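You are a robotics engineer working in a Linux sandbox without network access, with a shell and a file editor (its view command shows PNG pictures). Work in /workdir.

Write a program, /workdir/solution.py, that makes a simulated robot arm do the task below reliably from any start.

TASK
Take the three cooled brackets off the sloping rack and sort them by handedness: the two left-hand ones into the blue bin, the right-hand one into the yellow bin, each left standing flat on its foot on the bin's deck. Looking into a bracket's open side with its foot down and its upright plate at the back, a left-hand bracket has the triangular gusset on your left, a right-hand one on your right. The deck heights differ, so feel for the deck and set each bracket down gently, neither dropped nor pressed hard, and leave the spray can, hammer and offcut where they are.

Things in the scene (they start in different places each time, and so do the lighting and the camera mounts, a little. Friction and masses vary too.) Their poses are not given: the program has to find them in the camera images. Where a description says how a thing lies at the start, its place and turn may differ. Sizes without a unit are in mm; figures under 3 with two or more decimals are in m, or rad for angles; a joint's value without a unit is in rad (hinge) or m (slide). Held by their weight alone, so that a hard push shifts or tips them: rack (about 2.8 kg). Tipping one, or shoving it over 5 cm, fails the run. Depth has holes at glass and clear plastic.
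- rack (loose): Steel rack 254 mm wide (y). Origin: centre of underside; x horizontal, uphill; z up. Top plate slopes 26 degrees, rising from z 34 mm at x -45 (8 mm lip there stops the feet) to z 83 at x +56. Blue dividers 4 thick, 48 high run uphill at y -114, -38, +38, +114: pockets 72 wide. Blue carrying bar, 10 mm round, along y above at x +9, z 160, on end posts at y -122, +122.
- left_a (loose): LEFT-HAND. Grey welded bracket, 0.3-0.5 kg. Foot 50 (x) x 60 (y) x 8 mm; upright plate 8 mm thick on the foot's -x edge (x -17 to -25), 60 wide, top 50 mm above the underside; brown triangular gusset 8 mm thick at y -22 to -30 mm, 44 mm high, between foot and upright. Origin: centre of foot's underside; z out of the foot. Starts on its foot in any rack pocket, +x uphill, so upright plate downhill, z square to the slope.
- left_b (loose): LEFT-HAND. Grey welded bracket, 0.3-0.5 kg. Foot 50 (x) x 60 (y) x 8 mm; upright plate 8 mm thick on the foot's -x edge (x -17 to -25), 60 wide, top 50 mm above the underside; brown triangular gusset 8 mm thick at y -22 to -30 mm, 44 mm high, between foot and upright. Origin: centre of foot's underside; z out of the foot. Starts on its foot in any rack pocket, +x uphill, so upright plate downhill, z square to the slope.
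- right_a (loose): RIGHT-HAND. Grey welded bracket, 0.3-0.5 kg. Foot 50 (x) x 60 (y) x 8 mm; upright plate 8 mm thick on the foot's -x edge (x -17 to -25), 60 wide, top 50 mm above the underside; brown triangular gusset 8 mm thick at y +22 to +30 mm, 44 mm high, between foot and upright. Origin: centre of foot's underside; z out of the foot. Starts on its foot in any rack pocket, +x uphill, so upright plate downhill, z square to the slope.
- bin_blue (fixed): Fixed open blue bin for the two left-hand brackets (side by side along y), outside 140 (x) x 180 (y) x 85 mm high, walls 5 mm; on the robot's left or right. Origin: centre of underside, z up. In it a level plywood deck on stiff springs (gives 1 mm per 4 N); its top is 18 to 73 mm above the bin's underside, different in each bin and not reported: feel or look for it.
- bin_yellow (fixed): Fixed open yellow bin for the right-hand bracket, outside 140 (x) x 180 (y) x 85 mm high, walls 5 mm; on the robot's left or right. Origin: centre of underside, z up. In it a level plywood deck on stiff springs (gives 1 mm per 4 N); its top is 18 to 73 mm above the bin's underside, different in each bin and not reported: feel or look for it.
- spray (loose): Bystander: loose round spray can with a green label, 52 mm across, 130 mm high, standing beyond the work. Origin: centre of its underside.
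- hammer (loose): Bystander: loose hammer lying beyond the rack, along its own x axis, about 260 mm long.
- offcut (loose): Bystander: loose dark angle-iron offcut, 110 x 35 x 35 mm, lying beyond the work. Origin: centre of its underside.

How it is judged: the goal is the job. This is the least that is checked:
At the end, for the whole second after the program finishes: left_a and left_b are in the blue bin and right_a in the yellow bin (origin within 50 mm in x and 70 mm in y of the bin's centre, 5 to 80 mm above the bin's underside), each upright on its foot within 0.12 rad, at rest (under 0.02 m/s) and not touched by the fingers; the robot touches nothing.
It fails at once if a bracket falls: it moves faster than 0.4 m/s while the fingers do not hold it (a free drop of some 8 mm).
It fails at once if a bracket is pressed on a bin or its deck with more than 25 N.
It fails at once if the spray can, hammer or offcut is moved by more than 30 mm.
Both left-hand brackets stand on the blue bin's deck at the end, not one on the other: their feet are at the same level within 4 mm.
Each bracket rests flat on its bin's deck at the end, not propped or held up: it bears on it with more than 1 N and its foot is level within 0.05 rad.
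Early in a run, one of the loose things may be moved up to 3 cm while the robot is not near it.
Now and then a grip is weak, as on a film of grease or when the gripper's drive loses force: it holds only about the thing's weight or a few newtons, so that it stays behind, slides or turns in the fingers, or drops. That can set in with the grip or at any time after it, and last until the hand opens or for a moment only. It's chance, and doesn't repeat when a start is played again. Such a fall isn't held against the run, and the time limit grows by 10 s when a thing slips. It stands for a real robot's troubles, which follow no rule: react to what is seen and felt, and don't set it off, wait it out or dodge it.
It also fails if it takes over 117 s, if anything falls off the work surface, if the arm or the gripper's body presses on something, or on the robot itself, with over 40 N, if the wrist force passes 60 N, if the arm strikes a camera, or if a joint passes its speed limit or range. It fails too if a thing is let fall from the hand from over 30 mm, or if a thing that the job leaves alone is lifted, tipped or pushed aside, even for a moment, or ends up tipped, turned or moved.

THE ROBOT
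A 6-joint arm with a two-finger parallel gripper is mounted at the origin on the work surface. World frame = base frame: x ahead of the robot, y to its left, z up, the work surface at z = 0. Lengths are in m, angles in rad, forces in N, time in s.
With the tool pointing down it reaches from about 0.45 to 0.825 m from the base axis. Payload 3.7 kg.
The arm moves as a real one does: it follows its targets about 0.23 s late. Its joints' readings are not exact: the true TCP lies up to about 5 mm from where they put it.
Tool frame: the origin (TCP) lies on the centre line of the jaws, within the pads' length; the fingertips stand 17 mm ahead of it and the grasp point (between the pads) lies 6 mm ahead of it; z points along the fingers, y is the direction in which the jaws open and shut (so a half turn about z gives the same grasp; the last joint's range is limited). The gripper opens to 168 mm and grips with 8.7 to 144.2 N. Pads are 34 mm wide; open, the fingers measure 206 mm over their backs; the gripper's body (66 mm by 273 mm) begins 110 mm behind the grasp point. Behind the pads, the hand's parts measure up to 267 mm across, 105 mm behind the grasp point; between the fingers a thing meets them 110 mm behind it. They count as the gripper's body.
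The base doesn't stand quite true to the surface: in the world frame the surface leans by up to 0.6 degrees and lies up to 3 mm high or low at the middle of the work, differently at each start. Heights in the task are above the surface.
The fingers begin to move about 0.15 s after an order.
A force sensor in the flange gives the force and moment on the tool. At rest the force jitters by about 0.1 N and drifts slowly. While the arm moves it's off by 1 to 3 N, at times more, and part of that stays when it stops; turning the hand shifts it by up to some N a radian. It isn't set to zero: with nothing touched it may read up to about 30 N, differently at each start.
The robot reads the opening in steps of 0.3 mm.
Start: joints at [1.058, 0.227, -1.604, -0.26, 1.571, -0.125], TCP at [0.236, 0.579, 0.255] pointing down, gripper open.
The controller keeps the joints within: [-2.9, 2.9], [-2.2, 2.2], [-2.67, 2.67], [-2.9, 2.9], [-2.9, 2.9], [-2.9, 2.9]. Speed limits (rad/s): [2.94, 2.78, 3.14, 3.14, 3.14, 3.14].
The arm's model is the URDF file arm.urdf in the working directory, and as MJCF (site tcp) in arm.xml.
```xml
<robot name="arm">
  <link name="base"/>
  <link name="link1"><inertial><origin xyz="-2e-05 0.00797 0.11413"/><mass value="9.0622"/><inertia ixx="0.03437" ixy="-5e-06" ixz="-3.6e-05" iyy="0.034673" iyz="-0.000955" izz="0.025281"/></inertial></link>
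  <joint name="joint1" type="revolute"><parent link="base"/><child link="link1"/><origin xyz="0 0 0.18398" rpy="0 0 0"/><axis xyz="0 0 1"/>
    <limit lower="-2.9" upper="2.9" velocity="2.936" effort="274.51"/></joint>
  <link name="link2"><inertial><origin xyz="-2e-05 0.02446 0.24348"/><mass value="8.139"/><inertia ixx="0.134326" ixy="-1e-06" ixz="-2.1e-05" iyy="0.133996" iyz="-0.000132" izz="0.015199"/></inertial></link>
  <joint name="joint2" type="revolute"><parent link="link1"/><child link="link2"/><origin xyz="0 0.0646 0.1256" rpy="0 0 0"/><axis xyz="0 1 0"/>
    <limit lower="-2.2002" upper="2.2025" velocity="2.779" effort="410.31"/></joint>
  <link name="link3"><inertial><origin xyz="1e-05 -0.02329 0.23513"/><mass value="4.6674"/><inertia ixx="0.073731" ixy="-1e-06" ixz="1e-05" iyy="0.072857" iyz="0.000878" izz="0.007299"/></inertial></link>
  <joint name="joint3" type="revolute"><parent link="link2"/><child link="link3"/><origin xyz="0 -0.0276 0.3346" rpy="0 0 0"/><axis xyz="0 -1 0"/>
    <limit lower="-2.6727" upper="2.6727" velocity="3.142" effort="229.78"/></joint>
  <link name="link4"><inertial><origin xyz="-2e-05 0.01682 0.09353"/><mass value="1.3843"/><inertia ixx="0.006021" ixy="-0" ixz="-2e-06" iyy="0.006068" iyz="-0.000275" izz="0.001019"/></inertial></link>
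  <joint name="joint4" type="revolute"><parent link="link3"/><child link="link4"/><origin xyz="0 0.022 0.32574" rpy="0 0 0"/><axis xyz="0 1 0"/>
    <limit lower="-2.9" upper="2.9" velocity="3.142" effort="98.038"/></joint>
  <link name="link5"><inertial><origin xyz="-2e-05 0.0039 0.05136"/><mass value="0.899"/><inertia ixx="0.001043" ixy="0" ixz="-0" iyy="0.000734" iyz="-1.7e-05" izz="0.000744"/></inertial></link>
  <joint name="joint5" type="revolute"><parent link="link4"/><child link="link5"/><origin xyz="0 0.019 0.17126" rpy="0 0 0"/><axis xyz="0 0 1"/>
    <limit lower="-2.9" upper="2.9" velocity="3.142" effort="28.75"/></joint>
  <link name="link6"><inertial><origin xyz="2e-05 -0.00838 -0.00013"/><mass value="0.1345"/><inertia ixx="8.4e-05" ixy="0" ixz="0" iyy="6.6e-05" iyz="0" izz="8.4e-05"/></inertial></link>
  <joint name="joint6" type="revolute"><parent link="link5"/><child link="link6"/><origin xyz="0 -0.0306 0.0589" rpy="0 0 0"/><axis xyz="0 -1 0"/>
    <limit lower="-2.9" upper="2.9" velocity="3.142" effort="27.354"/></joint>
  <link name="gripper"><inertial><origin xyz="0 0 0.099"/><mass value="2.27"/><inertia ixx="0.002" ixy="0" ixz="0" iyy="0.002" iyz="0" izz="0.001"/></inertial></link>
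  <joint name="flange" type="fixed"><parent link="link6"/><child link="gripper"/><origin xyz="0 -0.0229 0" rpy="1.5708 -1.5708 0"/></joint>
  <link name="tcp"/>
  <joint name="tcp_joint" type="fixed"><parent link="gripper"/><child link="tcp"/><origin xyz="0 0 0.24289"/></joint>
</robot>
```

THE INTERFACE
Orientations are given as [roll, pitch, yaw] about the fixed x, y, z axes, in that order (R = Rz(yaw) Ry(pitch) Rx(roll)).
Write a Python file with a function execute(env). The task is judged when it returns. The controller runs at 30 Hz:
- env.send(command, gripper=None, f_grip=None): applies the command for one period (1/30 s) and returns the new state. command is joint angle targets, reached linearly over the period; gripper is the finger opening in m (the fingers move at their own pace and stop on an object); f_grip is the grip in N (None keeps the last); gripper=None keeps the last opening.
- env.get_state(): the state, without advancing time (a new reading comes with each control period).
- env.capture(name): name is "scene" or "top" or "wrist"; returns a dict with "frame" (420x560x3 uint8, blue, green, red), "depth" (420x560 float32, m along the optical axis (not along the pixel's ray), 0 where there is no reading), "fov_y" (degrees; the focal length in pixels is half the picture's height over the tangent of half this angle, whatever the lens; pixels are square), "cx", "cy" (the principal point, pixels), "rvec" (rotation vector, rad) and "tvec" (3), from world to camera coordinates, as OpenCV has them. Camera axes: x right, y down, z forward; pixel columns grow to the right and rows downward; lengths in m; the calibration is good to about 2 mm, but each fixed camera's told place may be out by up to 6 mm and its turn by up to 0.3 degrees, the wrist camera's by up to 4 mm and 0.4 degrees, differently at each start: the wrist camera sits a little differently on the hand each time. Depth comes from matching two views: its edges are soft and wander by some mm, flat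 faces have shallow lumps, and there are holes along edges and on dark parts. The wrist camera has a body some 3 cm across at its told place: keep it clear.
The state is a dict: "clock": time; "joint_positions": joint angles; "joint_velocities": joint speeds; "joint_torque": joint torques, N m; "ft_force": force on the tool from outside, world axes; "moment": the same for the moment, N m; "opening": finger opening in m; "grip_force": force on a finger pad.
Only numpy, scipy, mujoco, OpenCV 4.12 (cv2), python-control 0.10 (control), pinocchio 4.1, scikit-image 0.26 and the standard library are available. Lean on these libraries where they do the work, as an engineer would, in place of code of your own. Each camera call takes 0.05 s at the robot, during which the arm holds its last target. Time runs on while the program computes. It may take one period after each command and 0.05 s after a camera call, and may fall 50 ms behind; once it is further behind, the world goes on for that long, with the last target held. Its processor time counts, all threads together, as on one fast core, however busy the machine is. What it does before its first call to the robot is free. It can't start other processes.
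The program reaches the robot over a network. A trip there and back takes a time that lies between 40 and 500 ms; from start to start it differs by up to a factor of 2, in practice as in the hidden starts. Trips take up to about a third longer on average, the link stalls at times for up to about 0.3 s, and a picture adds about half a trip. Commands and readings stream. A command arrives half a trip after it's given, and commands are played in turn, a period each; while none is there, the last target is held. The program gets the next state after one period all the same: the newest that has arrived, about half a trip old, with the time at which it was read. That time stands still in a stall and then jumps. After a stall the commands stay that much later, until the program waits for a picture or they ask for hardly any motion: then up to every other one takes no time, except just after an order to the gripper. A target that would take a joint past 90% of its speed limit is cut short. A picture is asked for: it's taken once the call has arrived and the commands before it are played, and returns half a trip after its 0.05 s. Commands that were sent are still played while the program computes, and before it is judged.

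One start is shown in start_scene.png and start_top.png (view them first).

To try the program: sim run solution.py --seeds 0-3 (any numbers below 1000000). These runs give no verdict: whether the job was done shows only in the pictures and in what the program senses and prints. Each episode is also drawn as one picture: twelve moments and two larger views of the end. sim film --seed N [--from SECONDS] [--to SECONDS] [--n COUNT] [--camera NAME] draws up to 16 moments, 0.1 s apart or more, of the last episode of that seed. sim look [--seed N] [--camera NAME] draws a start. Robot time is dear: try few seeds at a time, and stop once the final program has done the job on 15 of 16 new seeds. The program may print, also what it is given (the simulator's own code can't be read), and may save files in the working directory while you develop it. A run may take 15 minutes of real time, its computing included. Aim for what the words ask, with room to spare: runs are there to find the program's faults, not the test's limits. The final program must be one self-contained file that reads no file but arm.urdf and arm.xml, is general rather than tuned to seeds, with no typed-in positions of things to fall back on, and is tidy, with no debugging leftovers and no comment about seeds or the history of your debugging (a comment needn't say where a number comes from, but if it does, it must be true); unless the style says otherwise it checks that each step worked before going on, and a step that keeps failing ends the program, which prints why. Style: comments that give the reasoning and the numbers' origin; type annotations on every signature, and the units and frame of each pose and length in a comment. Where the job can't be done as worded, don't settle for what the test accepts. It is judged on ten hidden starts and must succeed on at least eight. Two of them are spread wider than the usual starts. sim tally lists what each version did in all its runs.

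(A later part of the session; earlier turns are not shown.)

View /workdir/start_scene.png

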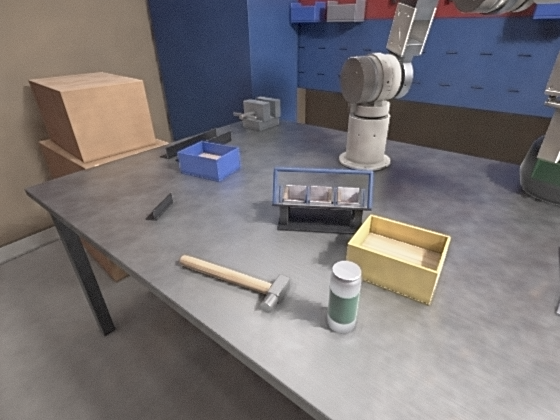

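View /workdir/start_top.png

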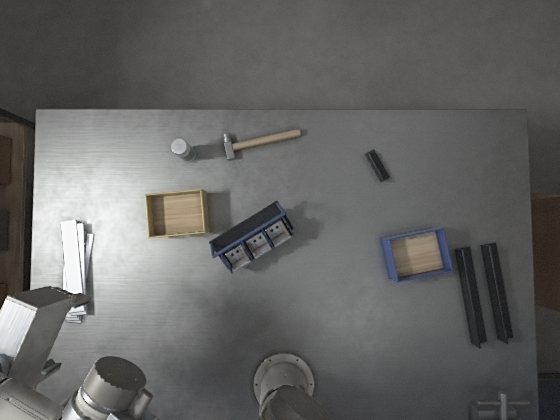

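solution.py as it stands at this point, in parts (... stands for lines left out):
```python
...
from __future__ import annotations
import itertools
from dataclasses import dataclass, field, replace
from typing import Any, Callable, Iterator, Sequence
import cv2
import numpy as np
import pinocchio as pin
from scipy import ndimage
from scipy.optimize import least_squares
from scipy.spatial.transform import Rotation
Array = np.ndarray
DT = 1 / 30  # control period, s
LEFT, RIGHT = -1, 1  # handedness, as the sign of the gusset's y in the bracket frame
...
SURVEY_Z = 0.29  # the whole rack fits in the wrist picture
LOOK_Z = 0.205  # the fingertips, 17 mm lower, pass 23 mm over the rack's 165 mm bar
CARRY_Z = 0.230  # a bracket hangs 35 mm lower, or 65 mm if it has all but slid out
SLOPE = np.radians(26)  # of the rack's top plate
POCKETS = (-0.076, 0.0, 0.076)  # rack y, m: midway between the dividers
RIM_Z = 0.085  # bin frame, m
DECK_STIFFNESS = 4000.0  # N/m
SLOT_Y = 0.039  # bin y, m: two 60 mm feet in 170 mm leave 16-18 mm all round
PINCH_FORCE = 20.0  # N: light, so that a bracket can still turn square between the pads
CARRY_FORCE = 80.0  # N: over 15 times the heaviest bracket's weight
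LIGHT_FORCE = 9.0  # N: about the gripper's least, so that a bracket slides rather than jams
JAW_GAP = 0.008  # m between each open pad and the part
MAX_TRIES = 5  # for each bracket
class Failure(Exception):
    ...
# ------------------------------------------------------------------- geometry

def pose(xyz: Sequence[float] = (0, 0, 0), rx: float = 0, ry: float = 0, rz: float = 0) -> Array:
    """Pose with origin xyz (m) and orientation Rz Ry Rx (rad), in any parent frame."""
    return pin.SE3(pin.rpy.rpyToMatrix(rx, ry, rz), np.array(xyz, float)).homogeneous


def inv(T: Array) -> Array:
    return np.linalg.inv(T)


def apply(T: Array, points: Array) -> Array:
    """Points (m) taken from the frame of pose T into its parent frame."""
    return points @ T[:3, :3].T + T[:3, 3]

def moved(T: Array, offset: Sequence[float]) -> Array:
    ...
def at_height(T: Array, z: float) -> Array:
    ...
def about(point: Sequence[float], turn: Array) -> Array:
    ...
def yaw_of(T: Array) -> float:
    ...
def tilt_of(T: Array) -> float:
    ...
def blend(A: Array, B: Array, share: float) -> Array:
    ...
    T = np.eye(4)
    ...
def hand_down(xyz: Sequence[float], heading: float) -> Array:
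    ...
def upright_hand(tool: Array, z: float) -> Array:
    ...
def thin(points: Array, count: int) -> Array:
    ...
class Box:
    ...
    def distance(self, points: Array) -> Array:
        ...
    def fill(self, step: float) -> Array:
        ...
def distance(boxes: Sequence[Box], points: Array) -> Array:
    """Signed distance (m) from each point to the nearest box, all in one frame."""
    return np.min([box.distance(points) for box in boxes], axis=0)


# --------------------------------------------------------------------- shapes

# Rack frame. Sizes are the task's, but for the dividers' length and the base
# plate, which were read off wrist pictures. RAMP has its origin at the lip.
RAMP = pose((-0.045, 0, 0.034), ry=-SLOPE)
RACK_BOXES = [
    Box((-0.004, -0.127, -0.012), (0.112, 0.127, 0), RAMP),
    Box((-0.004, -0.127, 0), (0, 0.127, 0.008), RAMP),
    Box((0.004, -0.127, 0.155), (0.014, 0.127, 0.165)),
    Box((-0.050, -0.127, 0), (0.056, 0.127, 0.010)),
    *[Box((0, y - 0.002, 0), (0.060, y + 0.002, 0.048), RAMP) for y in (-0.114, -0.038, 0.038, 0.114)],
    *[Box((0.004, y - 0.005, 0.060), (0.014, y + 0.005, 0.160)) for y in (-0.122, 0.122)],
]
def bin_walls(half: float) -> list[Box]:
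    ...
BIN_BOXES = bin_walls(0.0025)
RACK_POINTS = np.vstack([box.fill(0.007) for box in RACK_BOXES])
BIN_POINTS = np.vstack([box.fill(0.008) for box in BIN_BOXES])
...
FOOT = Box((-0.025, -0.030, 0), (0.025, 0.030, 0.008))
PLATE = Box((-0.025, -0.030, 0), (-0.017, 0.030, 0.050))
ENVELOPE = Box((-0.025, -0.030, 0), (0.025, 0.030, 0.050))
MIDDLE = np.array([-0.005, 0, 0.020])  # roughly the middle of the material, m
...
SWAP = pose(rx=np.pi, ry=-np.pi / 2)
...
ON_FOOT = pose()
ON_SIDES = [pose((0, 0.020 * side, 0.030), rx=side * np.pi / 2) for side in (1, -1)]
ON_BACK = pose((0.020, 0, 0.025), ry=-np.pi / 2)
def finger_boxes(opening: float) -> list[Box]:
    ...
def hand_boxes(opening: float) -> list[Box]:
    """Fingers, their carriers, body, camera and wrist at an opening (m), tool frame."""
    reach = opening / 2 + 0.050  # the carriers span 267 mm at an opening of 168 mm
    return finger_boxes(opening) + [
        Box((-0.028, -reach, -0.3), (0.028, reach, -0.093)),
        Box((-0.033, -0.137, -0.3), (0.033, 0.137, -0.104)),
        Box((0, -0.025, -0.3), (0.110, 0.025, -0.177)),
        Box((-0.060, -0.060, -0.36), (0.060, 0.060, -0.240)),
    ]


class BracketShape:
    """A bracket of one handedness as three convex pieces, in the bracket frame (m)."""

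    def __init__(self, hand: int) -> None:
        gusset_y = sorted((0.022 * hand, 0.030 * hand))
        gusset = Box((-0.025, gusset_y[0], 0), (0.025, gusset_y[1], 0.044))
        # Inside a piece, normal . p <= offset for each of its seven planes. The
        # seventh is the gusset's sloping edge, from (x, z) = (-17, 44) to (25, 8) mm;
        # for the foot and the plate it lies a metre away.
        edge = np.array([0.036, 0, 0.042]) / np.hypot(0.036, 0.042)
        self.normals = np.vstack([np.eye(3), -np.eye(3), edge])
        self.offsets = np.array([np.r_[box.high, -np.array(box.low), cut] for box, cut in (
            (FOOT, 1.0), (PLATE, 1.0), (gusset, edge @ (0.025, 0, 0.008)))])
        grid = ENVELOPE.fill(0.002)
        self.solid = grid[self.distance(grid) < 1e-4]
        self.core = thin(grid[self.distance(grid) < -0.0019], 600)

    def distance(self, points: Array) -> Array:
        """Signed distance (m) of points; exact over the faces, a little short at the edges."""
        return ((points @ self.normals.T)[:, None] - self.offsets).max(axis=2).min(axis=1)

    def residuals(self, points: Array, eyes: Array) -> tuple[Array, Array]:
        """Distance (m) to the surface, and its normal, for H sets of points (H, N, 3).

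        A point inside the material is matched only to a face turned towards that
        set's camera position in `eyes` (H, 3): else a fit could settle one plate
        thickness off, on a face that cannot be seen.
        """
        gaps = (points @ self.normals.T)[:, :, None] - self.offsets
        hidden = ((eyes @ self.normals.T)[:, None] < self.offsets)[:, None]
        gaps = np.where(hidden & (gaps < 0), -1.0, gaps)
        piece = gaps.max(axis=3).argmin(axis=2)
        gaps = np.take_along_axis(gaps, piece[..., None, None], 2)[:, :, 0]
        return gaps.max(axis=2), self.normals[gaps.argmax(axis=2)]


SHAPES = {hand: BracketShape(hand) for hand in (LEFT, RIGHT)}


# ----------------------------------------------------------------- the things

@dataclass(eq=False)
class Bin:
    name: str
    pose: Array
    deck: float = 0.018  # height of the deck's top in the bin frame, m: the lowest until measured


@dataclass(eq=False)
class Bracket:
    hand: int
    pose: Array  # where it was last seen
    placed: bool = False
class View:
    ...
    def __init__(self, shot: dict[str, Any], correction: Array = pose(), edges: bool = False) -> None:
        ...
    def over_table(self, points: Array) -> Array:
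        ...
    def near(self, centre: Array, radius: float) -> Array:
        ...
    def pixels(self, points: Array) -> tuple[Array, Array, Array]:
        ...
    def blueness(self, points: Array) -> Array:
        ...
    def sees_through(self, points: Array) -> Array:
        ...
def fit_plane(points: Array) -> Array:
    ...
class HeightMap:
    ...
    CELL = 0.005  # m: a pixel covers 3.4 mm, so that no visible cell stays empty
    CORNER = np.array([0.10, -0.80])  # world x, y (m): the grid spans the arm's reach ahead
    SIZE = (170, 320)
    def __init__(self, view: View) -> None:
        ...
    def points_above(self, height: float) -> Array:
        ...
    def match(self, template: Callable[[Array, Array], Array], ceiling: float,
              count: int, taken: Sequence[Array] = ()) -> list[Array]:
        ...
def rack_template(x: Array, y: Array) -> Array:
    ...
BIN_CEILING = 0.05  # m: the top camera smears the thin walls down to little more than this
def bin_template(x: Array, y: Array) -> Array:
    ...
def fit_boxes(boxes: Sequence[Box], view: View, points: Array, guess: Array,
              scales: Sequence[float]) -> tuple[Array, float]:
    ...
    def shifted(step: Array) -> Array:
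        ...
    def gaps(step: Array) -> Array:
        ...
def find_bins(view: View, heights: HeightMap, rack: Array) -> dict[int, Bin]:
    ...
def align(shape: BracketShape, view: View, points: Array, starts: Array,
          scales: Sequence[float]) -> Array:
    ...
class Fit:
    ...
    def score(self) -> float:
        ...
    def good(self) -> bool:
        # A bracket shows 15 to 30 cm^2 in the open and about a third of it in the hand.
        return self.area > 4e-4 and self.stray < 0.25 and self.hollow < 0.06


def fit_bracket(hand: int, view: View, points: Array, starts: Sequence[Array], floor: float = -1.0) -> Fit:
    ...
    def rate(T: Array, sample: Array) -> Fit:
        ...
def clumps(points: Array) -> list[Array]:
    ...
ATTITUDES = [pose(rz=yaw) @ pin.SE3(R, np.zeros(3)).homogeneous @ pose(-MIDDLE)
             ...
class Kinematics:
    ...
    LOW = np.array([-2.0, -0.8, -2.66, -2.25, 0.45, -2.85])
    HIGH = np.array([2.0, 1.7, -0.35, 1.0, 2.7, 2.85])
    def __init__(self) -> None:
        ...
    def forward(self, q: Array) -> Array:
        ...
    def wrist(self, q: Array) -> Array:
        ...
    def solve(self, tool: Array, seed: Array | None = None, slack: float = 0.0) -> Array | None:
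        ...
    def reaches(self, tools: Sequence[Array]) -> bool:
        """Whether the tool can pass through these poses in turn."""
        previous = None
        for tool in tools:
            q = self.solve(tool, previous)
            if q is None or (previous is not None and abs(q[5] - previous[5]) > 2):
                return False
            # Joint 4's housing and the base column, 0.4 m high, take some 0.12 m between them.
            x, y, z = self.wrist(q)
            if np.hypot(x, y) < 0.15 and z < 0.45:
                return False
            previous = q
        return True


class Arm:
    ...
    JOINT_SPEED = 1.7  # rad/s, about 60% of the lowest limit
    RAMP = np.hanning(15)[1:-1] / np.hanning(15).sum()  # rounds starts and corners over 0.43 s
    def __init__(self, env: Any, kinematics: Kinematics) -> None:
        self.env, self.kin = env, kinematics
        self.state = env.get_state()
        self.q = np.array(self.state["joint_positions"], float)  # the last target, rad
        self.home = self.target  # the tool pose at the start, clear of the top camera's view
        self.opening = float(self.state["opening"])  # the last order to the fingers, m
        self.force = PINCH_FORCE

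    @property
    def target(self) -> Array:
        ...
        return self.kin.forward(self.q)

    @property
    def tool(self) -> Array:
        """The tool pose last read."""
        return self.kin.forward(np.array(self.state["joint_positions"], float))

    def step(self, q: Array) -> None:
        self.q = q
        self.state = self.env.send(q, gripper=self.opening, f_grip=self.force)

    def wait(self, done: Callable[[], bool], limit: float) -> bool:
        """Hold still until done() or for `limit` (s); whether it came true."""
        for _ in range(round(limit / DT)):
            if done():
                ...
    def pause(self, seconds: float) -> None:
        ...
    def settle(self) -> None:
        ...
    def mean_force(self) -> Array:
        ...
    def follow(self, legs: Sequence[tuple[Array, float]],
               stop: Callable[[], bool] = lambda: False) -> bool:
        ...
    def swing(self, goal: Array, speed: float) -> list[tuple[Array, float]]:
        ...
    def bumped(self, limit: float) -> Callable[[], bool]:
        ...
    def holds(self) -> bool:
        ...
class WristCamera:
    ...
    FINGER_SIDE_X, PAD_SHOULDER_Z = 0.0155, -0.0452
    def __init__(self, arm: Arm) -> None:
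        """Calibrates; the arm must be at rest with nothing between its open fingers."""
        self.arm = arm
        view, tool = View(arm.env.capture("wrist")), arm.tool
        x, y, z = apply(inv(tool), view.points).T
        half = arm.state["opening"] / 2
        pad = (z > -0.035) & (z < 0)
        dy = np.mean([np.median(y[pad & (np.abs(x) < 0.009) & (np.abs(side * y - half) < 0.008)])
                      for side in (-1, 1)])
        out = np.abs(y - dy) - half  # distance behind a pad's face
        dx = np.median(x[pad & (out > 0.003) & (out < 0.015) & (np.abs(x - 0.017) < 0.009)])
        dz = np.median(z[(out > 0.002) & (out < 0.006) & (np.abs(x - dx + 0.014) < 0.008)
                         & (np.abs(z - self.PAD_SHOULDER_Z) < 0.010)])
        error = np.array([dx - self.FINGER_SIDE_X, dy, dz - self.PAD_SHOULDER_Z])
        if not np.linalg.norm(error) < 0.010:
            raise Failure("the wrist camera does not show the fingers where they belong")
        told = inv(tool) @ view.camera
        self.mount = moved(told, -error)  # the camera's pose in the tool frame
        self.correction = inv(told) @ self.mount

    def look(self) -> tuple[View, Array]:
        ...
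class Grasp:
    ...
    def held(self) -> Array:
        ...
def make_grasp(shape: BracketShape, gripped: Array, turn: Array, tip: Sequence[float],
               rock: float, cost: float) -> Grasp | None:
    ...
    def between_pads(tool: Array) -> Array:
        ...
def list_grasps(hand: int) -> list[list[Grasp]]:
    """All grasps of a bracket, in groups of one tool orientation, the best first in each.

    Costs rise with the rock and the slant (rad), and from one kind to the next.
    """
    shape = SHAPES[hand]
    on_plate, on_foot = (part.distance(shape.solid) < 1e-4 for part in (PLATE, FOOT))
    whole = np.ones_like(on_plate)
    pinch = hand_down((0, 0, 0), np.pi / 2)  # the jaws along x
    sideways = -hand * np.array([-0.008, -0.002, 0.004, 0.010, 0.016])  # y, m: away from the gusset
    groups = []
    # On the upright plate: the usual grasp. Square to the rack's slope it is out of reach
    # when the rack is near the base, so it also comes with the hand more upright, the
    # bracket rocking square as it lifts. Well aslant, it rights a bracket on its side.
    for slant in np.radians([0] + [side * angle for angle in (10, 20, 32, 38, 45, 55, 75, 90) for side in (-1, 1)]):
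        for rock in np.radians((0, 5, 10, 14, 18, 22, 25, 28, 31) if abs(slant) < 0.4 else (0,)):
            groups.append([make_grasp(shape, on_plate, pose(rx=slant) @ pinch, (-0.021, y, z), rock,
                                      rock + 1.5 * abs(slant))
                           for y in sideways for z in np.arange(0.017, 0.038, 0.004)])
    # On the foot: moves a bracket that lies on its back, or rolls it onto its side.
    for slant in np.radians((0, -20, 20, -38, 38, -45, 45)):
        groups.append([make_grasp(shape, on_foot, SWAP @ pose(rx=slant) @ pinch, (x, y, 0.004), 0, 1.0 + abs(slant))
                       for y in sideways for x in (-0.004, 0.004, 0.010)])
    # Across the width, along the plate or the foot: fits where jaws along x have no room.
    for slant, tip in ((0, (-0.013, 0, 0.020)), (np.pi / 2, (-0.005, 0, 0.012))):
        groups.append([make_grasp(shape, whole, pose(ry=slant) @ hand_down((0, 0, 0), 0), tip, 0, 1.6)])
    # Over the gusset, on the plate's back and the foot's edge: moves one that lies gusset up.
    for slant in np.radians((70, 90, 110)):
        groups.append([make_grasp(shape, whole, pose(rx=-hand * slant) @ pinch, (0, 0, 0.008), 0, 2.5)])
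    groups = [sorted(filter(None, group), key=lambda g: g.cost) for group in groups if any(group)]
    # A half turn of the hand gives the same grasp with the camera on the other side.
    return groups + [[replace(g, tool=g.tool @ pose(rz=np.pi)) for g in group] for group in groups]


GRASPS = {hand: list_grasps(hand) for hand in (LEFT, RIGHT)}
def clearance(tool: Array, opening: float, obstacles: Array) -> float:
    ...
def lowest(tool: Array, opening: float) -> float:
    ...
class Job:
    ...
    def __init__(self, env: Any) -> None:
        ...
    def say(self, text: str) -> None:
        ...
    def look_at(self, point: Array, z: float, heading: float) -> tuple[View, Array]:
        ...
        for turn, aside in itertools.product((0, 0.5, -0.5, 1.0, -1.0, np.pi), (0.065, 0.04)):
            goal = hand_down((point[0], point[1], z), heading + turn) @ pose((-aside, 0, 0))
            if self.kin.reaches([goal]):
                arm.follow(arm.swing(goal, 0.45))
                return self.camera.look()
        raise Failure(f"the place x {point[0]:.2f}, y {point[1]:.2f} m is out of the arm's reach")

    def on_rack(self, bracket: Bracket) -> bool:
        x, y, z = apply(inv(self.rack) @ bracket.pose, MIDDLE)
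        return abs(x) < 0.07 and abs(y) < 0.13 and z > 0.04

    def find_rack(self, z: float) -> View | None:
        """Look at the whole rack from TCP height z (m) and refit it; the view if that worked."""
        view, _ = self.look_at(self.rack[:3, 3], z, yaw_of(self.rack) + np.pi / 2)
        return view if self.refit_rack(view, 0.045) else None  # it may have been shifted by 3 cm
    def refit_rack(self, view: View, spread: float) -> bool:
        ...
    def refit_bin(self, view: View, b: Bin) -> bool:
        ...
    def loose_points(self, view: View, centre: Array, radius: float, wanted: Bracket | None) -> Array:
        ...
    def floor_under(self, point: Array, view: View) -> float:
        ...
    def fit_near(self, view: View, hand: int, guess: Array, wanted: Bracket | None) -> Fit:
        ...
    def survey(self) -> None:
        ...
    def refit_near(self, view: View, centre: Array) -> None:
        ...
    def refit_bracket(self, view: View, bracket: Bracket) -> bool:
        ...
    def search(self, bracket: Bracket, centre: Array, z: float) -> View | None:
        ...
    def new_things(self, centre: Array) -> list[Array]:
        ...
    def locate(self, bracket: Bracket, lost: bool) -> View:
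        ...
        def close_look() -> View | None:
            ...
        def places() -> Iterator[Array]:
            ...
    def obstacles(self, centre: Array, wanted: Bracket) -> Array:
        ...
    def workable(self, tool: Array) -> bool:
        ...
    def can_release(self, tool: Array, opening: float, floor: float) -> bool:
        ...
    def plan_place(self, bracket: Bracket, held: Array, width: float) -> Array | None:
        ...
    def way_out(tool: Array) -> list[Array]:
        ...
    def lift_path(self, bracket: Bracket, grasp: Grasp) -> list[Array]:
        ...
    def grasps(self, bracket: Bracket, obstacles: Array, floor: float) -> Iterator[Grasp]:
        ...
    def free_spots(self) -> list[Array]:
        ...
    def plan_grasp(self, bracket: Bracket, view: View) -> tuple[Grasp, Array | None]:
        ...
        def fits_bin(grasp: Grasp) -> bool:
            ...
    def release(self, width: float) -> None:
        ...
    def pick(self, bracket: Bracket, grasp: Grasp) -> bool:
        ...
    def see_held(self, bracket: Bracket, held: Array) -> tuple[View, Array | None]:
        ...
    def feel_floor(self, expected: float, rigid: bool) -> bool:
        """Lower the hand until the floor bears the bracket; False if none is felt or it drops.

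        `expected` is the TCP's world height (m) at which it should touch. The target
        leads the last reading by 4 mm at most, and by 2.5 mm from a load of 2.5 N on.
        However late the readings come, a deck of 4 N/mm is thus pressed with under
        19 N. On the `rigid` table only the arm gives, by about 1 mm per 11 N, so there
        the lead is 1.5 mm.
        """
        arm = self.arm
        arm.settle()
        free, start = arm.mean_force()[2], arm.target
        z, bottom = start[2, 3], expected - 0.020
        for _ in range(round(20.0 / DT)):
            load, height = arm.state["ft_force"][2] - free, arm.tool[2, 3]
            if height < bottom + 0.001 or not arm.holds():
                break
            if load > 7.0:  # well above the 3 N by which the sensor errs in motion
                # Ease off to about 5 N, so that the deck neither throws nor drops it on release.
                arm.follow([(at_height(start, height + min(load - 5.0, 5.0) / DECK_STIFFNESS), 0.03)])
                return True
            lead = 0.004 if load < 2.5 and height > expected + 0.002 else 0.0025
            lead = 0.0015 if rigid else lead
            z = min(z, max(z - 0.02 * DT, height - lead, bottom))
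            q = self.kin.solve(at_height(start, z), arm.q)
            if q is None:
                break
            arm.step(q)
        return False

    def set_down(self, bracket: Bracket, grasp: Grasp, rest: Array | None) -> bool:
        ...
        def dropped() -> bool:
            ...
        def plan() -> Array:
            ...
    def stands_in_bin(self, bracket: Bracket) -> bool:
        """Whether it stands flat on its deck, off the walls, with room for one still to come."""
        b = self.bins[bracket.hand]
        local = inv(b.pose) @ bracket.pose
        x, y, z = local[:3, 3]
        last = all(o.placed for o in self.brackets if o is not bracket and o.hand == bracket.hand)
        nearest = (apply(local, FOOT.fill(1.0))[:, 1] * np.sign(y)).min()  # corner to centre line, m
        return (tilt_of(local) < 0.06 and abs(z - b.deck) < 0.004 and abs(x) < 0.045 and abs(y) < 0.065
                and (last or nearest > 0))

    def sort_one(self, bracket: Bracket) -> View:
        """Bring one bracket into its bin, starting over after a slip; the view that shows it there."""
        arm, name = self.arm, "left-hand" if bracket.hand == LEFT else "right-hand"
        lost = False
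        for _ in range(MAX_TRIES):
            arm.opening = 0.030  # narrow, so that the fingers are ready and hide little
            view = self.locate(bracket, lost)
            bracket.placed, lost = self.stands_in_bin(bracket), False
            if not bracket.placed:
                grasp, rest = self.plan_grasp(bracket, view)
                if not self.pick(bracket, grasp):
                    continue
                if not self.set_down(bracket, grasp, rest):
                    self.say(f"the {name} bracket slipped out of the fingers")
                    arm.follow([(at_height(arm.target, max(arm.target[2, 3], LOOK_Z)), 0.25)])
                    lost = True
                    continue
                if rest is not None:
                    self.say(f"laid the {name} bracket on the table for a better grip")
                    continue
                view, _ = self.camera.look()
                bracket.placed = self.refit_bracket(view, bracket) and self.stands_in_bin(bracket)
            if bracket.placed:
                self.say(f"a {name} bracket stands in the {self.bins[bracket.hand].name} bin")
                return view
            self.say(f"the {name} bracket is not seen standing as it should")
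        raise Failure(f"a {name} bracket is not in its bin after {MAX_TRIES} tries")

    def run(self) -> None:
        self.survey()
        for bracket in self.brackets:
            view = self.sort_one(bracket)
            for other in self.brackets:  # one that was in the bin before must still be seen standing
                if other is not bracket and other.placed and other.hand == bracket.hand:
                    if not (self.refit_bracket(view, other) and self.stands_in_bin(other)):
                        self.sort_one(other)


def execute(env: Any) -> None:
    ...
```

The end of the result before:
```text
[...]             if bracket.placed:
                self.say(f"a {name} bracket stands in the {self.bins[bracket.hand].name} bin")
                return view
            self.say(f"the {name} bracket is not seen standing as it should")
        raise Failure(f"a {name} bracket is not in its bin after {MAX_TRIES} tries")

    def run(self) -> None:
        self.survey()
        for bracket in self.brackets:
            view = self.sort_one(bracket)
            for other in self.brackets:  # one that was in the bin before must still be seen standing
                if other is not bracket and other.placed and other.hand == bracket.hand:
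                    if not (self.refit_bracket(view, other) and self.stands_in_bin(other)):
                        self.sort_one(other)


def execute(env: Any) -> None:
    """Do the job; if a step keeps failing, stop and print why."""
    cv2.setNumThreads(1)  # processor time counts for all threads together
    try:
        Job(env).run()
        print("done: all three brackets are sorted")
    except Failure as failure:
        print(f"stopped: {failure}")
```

```bash
cd /workdir; cat > dev/p.py <<'E'
exec(open('dev/ed.py').read())
sub("arm.follow([(at_height(arm.target, max(arm.target[2, 3], LOOK_Z)), 0.25)])","arm.follow([(upright_hand(arm.target, max(arm.target[2, 3], LOOK_Z)), 0.25)])")
sub("        lost = False\n        for _ in range(MAX_TRIES):","        bracket.placed = lost = False\n        for _ in range(MAX_TRIES):")
sub('''            raise Failure("the wrist camera does not show the fingers where they belong")
''','''            # The told mount is out by 4 mm at most, which the 8 mm jaw gap still covers.
            print("the fingers are not seen well; using the wrist camera's told mount")
            error = np.zeros(3)
''')
sub('''# Rack frame. Sizes are the task's, but for the dividers' length and the base
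# plate, which were read off wrist pictures. RAMP has its origin at the lip.''','''# Rack frame: ramp, lip, bar, base plate, dividers, posts. Sizes that the task does not
# give are estimates from wrist pictures. RAMP is the slope's frame, its origin at the lip.''')
sub("# Joint 4's housing and the base column, 0.4 m high, take some 0.12 m between them.","# Joint 4's housing and the base column look 0.12 m thick together, the column 0.4 m high.")
sub("# A bracket shows 15 to 30 cm^2 in the open and about a third of it in the hand.","# A bracket shows 8 to 38 cm^2, the least on its side or in the hand.")
sub("stands flat on its deck, off the walls, with room","stands flat on its deck, well inside, with room")
sub("return (tilt_of(local) < 0.06 and","return (tilt_of(local) < 0.05 and")
sub('''pressed with under
        19 N. On the `rigid` table only the arm gives, by about 1 mm per 11 N, so there
        the lead is 1.5 mm.''','''pressed with under
        19 N plus the sensor's error. On the `rigid` table only the arm gives, by about
        1 mm per 11 N, so there the lead is 1.5 mm.''')
sub("def inv(T: Array) -> Array:\n",'def inv(T: Array) -> Array:\n    """The parent frame\'s pose in the frame of pose T."""\n')
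sub("    def step(self, q: Array) -> None:\n",'    def step(self, q: Array) -> None:\n        """Send one period\'s joint targets (rad) with the standing order to the fingers."""\n')
sub("    def on_rack(self, bracket: Bracket) -> bool:\n",'    def on_rack(self, bracket: Bracket) -> bool:\n        """Whether its middle is over the ramp (bounds in m, rack frame)."""\n')
sub("    def run(self) -> None:\n",'    def run(self) -> None:\n        """Survey the rack, then sort its brackets one by one."""\n')
sub("    name: str\n    pose: Array\n","    name: str\n    pose: Array  # world frame, m\n")
sub("    hand: int\n    pose: Array  # where it was last seen","    hand: int  # LEFT or RIGHT\n    pose: Array  # world frame, m: where it was last seen")
sub('''    pose: Array
    area: float''','''    pose: Array  # world frame, m
    area: float''')
sub("    for slant in np.radians([0] + [side * angle for angle in (10, 20, 32, 38, 45, 55, 75, 90) for side in (-1, 1)]):","    slants = [0] + [side * angle for angle in (10, 20, 32, 38, 45, 55, 75, 90) for side in (-1, 1)]\n    for slant in np.radians(slants):")
sub("        self.force = PINCH_FORCE\n\n    @property","        self.force = PINCH_FORCE  # N\n\n    @property")
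E
python3 dev/p.py; sim run solution.py --seeds 38,39,41,47 | grep -v -e printed
```

```text
seed 38: ran (59.81 s, 0.29 s of it while the program computed)
  peaks (forces smoothed over 0.04 s; joint_speed as a share of its limit): {'wrist_N': 12.24, 'joint_speed': 0.46}
    [ 23.0 s] a left-hand bracket stands in the blue bin
    [ 40.8 s] a right-hand bracket stands in the yellow bin
    [ 58.3 s] a left-hand bracket stands in the blue bin
    done: all three brackets are sorted
seed 39: ran (75.15 s, 0.22 s of it while the program computed)
  peaks (forces smoothed over 0.04 s; joint_speed as a share of its limit): {'wrist_N': 18.97, 'joint_speed': 0.54}
    [ 23.4 s] a right-hand bracket stands in the yellow bin
    [ 30.5 s] the grip is weak (13 N); putting the bracket back
    [ 54.2 s] a left-hand bracket stands in the blue bin
    [ 73.7 s] a left-hand bracket stands in the blue bin
    done: all three brackets are sorted
seed 41: ran (63.14 s, 0.28 s of it while the program computed)
  peaks (forces smoothed over 0.04 s; joint_speed as a share of its limit): {'wrist_N': 9.69, 'joint_speed': 0.54}
    [ 22.9 s] a left-hand bracket stands in the blue bin
    [ 42.3 s] a left-hand bracket stands in the blue bin
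    [ 61.7 s] a right-hand bracket stands in the yellow bin
    done: all three brackets are sorted
seed 47: ran (65.78 s, 0.17 s of it while the program computed)
  peaks (forces smoothed over 0.04 s; joint_speed as a share of its limit): {'wrist_N': 11.34, 'joint_speed': 0.48}
    [ 23.1 s] a right-hand bracket stands in the yellow bin
    [ 43.0 s] a left-hand bracket stands in the blue bin
    [ 64.2 s] a left-hand bracket stands in the blue bin
    done: all three brackets are sorted
seed 38 drawn, picture: /workdir/pics/film_46_38.png
seed 39 drawn, picture: /workdir/pics/film_46_39.png
seed 41 drawn, picture: /workdir/pics/film_46_41.png
seed 47 drawn, picture: /workdir/pics/film_46_47.png
4 run
```

```bash
cd /workdir; sim run solution.py --seeds 1000-1007 | grep -v -e printed -e drawn
```

```text
seed 1000: ran (63.85 s, 0.26 s of it while the program computed)
  peaks (forces smoothed over 0.04 s; joint_speed as a share of its limit): {'wrist_N': 10.38, 'joint_speed': 0.54}
    [ 23.1 s] a right-hand bracket stands in the yellow bin
    [ 42.8 s] a left-hand bracket stands in the blue bin
    [ 62.4 s] a left-hand bracket stands in the blue bin
    done: all three brackets are sorted
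seed 1001: ran (65.36 s, 0.28 s of it while the program computed)
  peaks (forces smoothed over 0.04 s; joint_speed as a share of its limit): {'wrist_N': 10.72, 'joint_speed': 0.51}
    [ 23.7 s] a right-hand bracket stands in the yellow bin
    [ 43.6 s] a left-hand bracket stands in the blue bin
    [ 63.9 s] a left-hand bracket stands in the blue bin
    done: all three brackets are sorted
seed 1002: ran (68.18 s, 0.27 s of it while the program computed)
  peaks (forces smoothed over 0.04 s; joint_speed as a share of its limit): {'wrist_N': 12.64, 'joint_speed': 0.48}
    [ 25.0 s] a right-hand bracket stands in the yellow bin
    [ 46.0 s] a left-hand bracket stands in the blue bin
    [ 66.5 s] a left-hand bracket stands in the blue bin
    done: all three brackets are sorted
seed 1003: ran (84.51 s, 0.28 s of it while the program computed)
  peaks (forces smoothed over 0.04 s; joint_speed as a share of its limit): {'wrist_N': 18.51, 'joint_speed': 0.54}
    [ 26.5 s] a right-hand bracket stands in the yellow bin
    [ 49.1 s] a left-hand bracket stands in the blue bin
    [ 56.6 s] the grip is weak (17 N); putting the bracket back
    [ 82.9 s] a left-hand bracket stands in the blue bin
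    done: all three brackets are sorted
seed 1004: ran (64.34 s, 0.33 s of it while the program computed)
  peaks (forces smoothed over 0.04 s; joint_speed as a share of its limit): {'wrist_N': 10.3, 'joint_speed': 0.51}
    [ 24.2 s] a left-hand bracket stands in the blue bin
    [ 44.2 s] a right-hand bracket stands in the yellow bin
    [ 62.8 s] a left-hand bracket stands in the blue bin
    done: all three brackets are sorted
seed 1005: ran (68.63 s, 0.49 s of it while the program computed)
  peaks (forces smoothed over 0.04 s; joint_speed as a share of its limit): {'wrist_N': 14.42, 'joint_speed': 0.44}
    [  9.7 s] the right-hand bracket slipped out of the fingers
    [ 29.7 s] a right-hand bracket stands in the yellow bin
    [ 48.2 s] a left-hand bracket stands in the blue bin
    [ 67.1 s] a left-hand bracket stands in the blue bin
    done: all three brackets are sorted
seed 1006: ran (63.41 s, 0.35 s of it while the program computed)
  peaks (forces smoothed over 0.04 s; joint_speed as a share of its limit): {'wrist_N': 14.99, 'joint_speed': 0.41}
    [ 22.7 s] a left-hand bracket stands in the blue bin
    [ 42.5 s] a left-hand bracket stands in the blue bin
    [ 61.8 s] a right-hand bracket stands in the yellow bin
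    done: all three brackets are sorted
seed 1007: ran (59.24 s, 0.28 s of it while the program computed)
  peaks (forces smoothed over 0.04 s; joint_speed as a share of its limit): {'wrist_N': 17.58, 'joint_speed': 0.39}
    [ 21.7 s] a left-hand bracket stands in the blue bin
    [ 39.8 s] a right-hand bracket stands in the yellow bin
    [ 57.7 s] a left-hand bracket stands in the blue bin
    done: all three brackets are sorted
8 run
```

```bash
cd /workdir; sim run solution.py --seeds 1008-1015 | grep -v -e printed -e drawn; python3 -c "
import cv2,numpy as np,glob
T=[];W=[]
for s in range(1000,1016):
    a=cv2.imread(glob.glob(f'pics/film_*_{s}.png')[-1]);t=a[675+100:675+340,600+100:600+520].copy();cv2.putText(t,str(s),(5,230),0,.7,(0,255,255),2);T.append(t)
    w=a[675+100:675+340,150:450].copy();cv2.putText(w,str(s),(5,20),0,.7,(0,255,255),2);W.append(cv2.resize(w,(420,336)))
cv2.imwrite('m.png',np.vstack([np.hstack(T[i:i+4]) for i in range(0,16,4)]));cv2.imwrite('m2.png',np.vstack([np.hstack(W[i:i+4]) for i in range(0,16,4)]))"
```

View /workdir/m.png

View /workdir/m2.png

```text
seed 1008: ran (61.48 s, 0.32 s of it while the program computed)
  peaks (forces smoothed over 0.04 s; joint_speed as a share of its limit): {'wrist_N': 12.59, 'joint_speed': 0.47}
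    [ 22.1 s] a left-hand bracket stands in the blue bin
    [ 41.2 s] a right-hand bracket stands in the yellow bin
    [ 60.0 s] a left-hand bracket stands in the blue bin
    done: all three brackets are sorted
seed 1009: ran (60.8 s, 0.35 s of it while the program computed)
  peaks (forces smoothed over 0.04 s; joint_speed as a share of its limit): {'wrist_N': 11.05, 'joint_speed': 0.49}
    [ 21.2 s] a left-hand bracket stands in the blue bin
    [ 39.3 s] a left-hand bracket stands in the blue bin
    [ 59.3 s] a right-hand bracket stands in the yellow bin
    done: all three brackets are sorted
seed 1010: ran (67.48 s, 0.42 s of it while the program computed)
  peaks (forces smoothed over 0.04 s; joint_speed as a share of its limit): {'wrist_N': 9.72, 'joint_speed': 0.54}
    [ 24.5 s] a right-hand bracket stands in the yellow bin
    [ 46.1 s] a left-hand bracket stands in the blue bin
    [ 66.0 s] a left-hand bracket stands in the blue bin
    done: all three brackets are sorted
seed 1011: ran (65.38 s, 0.24 s of it while the program computed)
  peaks (forces smoothed over 0.04 s; joint_speed as a share of its limit): {'wrist_N': 9.88, 'joint_speed': 0.54}
    [ 23.6 s] a left-hand bracket stands in the blue bin
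    [ 43.6 s] a left-hand bracket stands in the blue bin
    [ 63.9 s] a right-hand bracket stands in the yellow bin
    done: all three brackets are sorted
seed 1012: ran (67.99 s, 0.39 s of it while the program computed)
  peaks (forces smoothed over 0.04 s; joint_speed as a share of its limit): {'wrist_N': 10.19, 'joint_speed': 0.54}
    [ 24.8 s] a right-hand bracket stands in the yellow bin
    [ 45.6 s] a left-hand bracket stands in the blue bin
    [ 66.4 s] a left-hand bracket stands in the blue bin
    done: all three brackets are sorted
seed 1013: ran (66.17 s, 0.36 s of it while the program computed)
  peaks (forces smoothed over 0.04 s; joint_speed as a share of its limit): {'wrist_N': 9.66, 'joint_speed': 0.54}
    [ 23.9 s] a right-hand bracket stands in the yellow bin
    [ 44.2 s] a left-hand bracket stands in the blue bin
    [ 64.7 s] a left-hand bracket stands in the blue bin
    done: all three brackets are sorted
seed 1014: ran (79.91 s, 0.38 s of it while the program computed)
  peaks (forces smoothed over 0.04 s; joint_speed as a share of its limit): {'wrist_N': 22.38, 'joint_speed': 0.53}
    [ 24.8 s] a right-hand bracket stands in the yellow bin
    [ 32.7 s] the grip is weak (11 N); putting the bracket back
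    [ 58.1 s] a left-hand bracket stands in the blue bin
    [ 78.3 s] a left-hand bracket stands in the blue bin
    done: all three brackets are sorted
seed 1015: ran (64.95 s, 0.17 s of it while the program computed)
  peaks (forces smoothed over 0.04 s; joint_speed as a share of its limit): {'wrist_N': 10.89, 'joint_speed': 0.49}
    [ 23.5 s] a left-hand bracket stands in the blue bin
    [ 43.3 s] a left-hand bracket stands in the blue bin
    [ 63.4 s] a right-hand bracket stands in the yellow bin
    done: all three brackets are sorted
8 run
```

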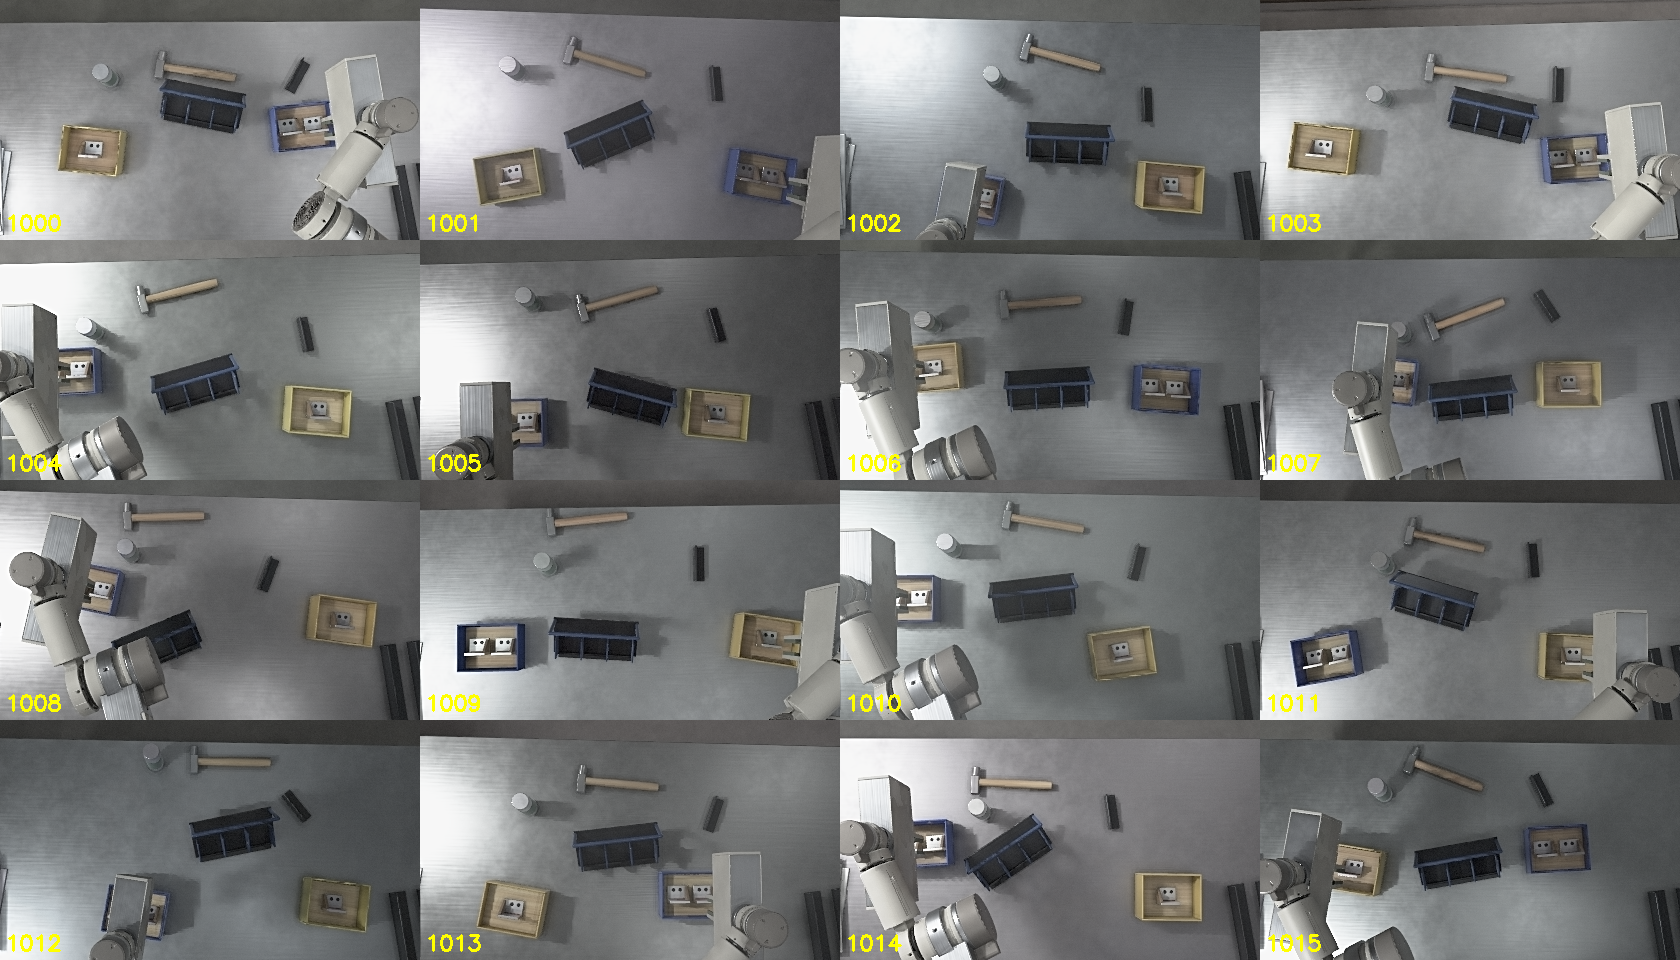

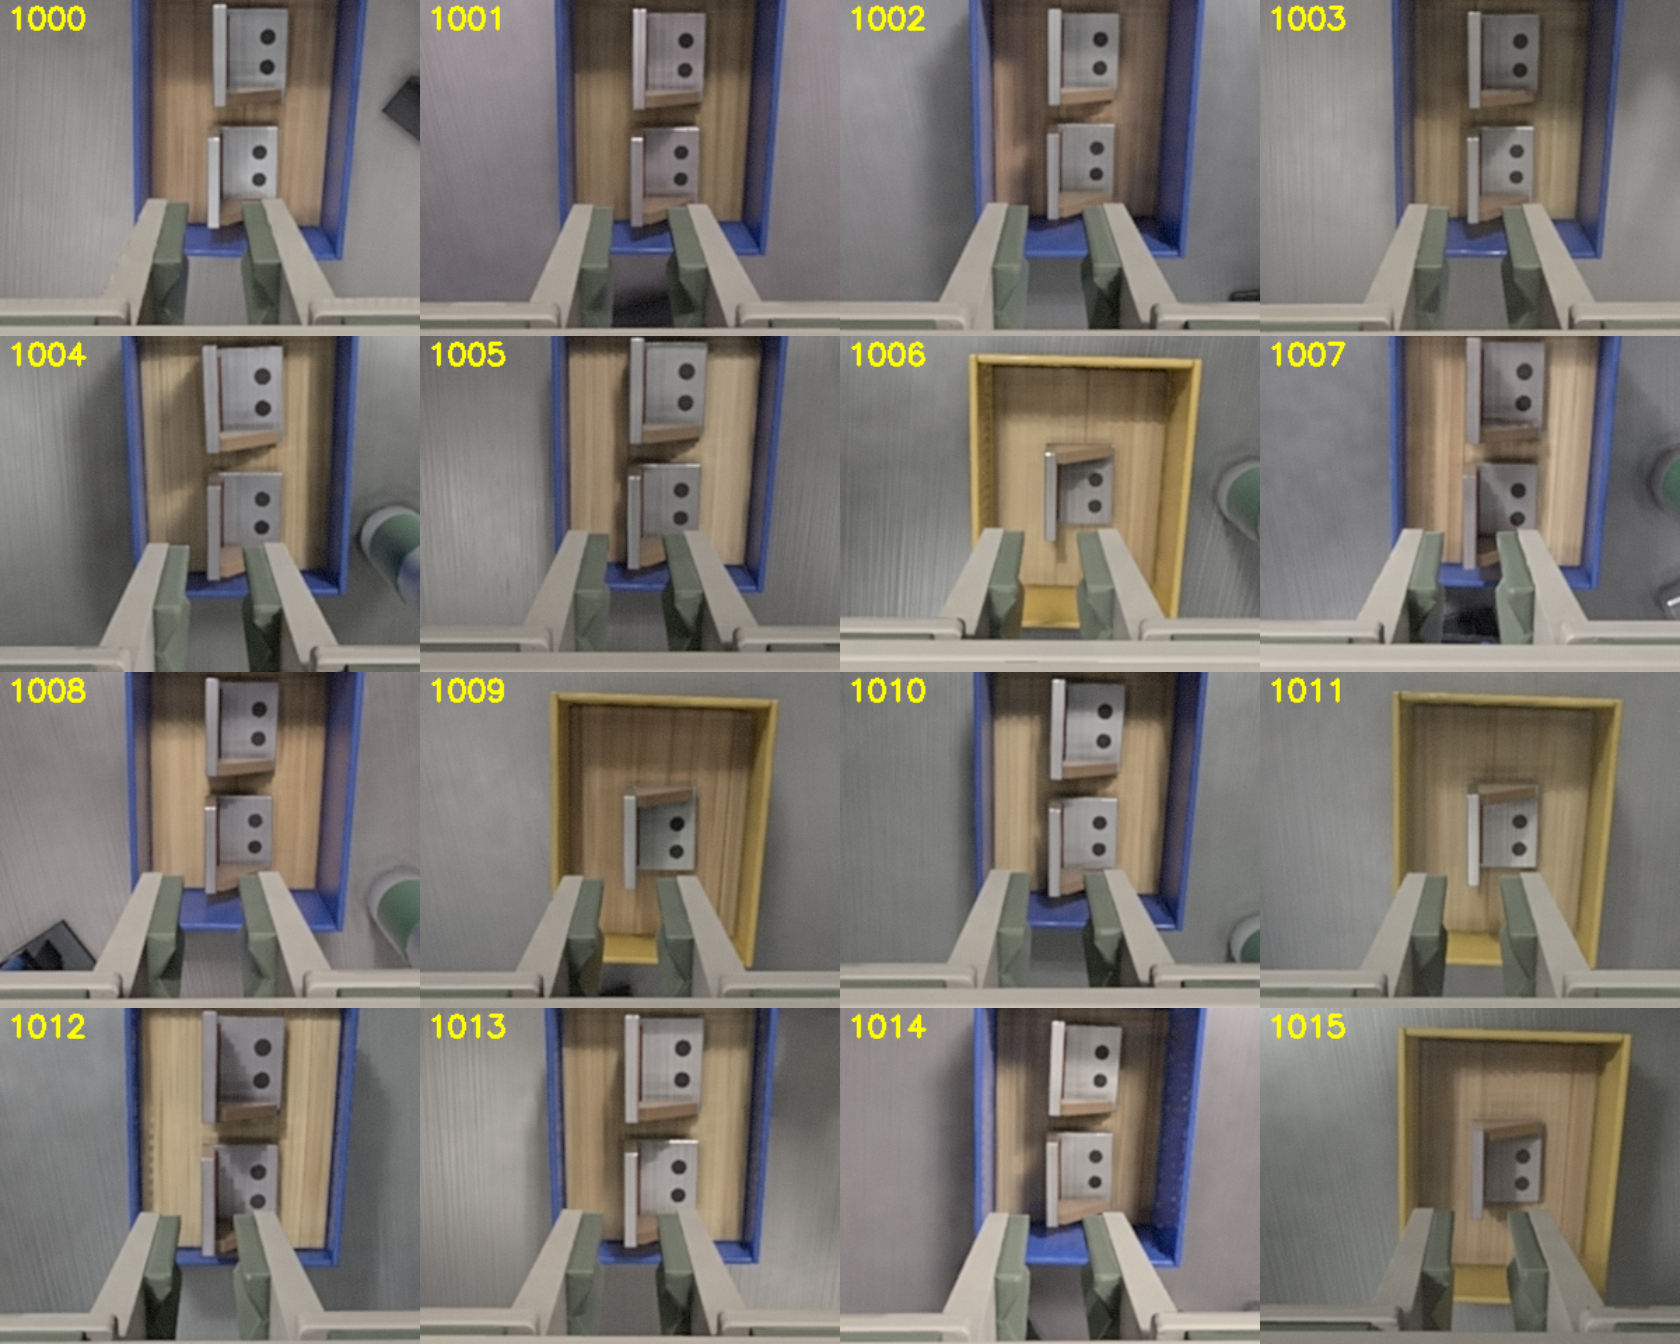

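```bash
cd /workdir; sim tally | tail -25; rm -rf dev data __pycache__ a.png b.png m.png m2.png m_fit.png out.txt; ls; grep -n -i -e seed -e debug solution.py
```

```text
versions 1-1: 1 runs
version 2, dev/e2.py: 1 runs, on seeds 0; peak wrist force 2 N, highest fall 0 mm, largest shift of a thing to be left alone 0 mm
version 3, dev/cap.py: 10 runs, on seeds 1-10; peak wrist force 0 N, highest fall 0 mm, largest shift of a thing to be left alone 0 mm
version 4, dev/_w.py: 1 runs, on seeds 0; peak wrist force 14 N, highest fall 0 mm, largest shift of a thing to be left alone 1 mm
version 5, dev/_w.py: 4 runs, on seeds 4-7; peak wrist force 10 N, highest fall 0 mm, largest shift of a thing to be left alone 1 mm
version 6, dev/_w.py: 8 runs, on seeds 4-11; peak wrist force 12 N, highest fall 0 mm, largest shift of a thing to be left alone 5 mm
version 7, dev/_w.py: 4 runs, on seeds 4-7; peak wrist force 27 N, highest fall 76 mm, largest shift of a thing to be left alone 3 mm
version 8, dev/_w.py: 4 runs, on seeds 4,6,8-9; peak wrist force 14 N, highest fall 92 mm, largest shift of a thing to be left alone 1 mm
version 9, dev/_w.py: 4 runs, on seeds 4,8,10-11; peak wrist force 35 N, highest fall 99 mm, largest shift of a thing to be left alone 1 mm
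version 10, dev/_w.py: 1 runs, on seeds 4; peak wrist force 9 N, highest fall 0 mm, largest shift of a thing to be left alone 1 mm
version 11, dev/_w.py: 1 runs, on seeds 0; peak wrist force 29 N, highest fall 0 mm, largest shift of a thing to be left alone 3 mm
version 12, dev/_w.py: 3 runs, on seeds 1,4,6; peak wrist force 20 N, highest fall 94 mm, largest shift of a thing to be left alone 1 mm
version 13, solution.py as it stands: 20 runs, on seeds 38-39,41,47,1000-1015; peak wrist force 22 N, highest fall 0 mm, largest shift of a thing to be left alone 3 mm
arm.urdf
arm.xml
pics
solution.py
start_scene.png
start_top.png
537:    def solve(self, tool: Array, seed: Array | None = None, slack: float = 0.0) -> Array | None:
539:        if seed is None:
541:            seed = np.array([bearing, 0.3, -2.0, -0.73, np.pi / 2,
543:        q, target = seed.copy(), pin.SE3(tool)
```

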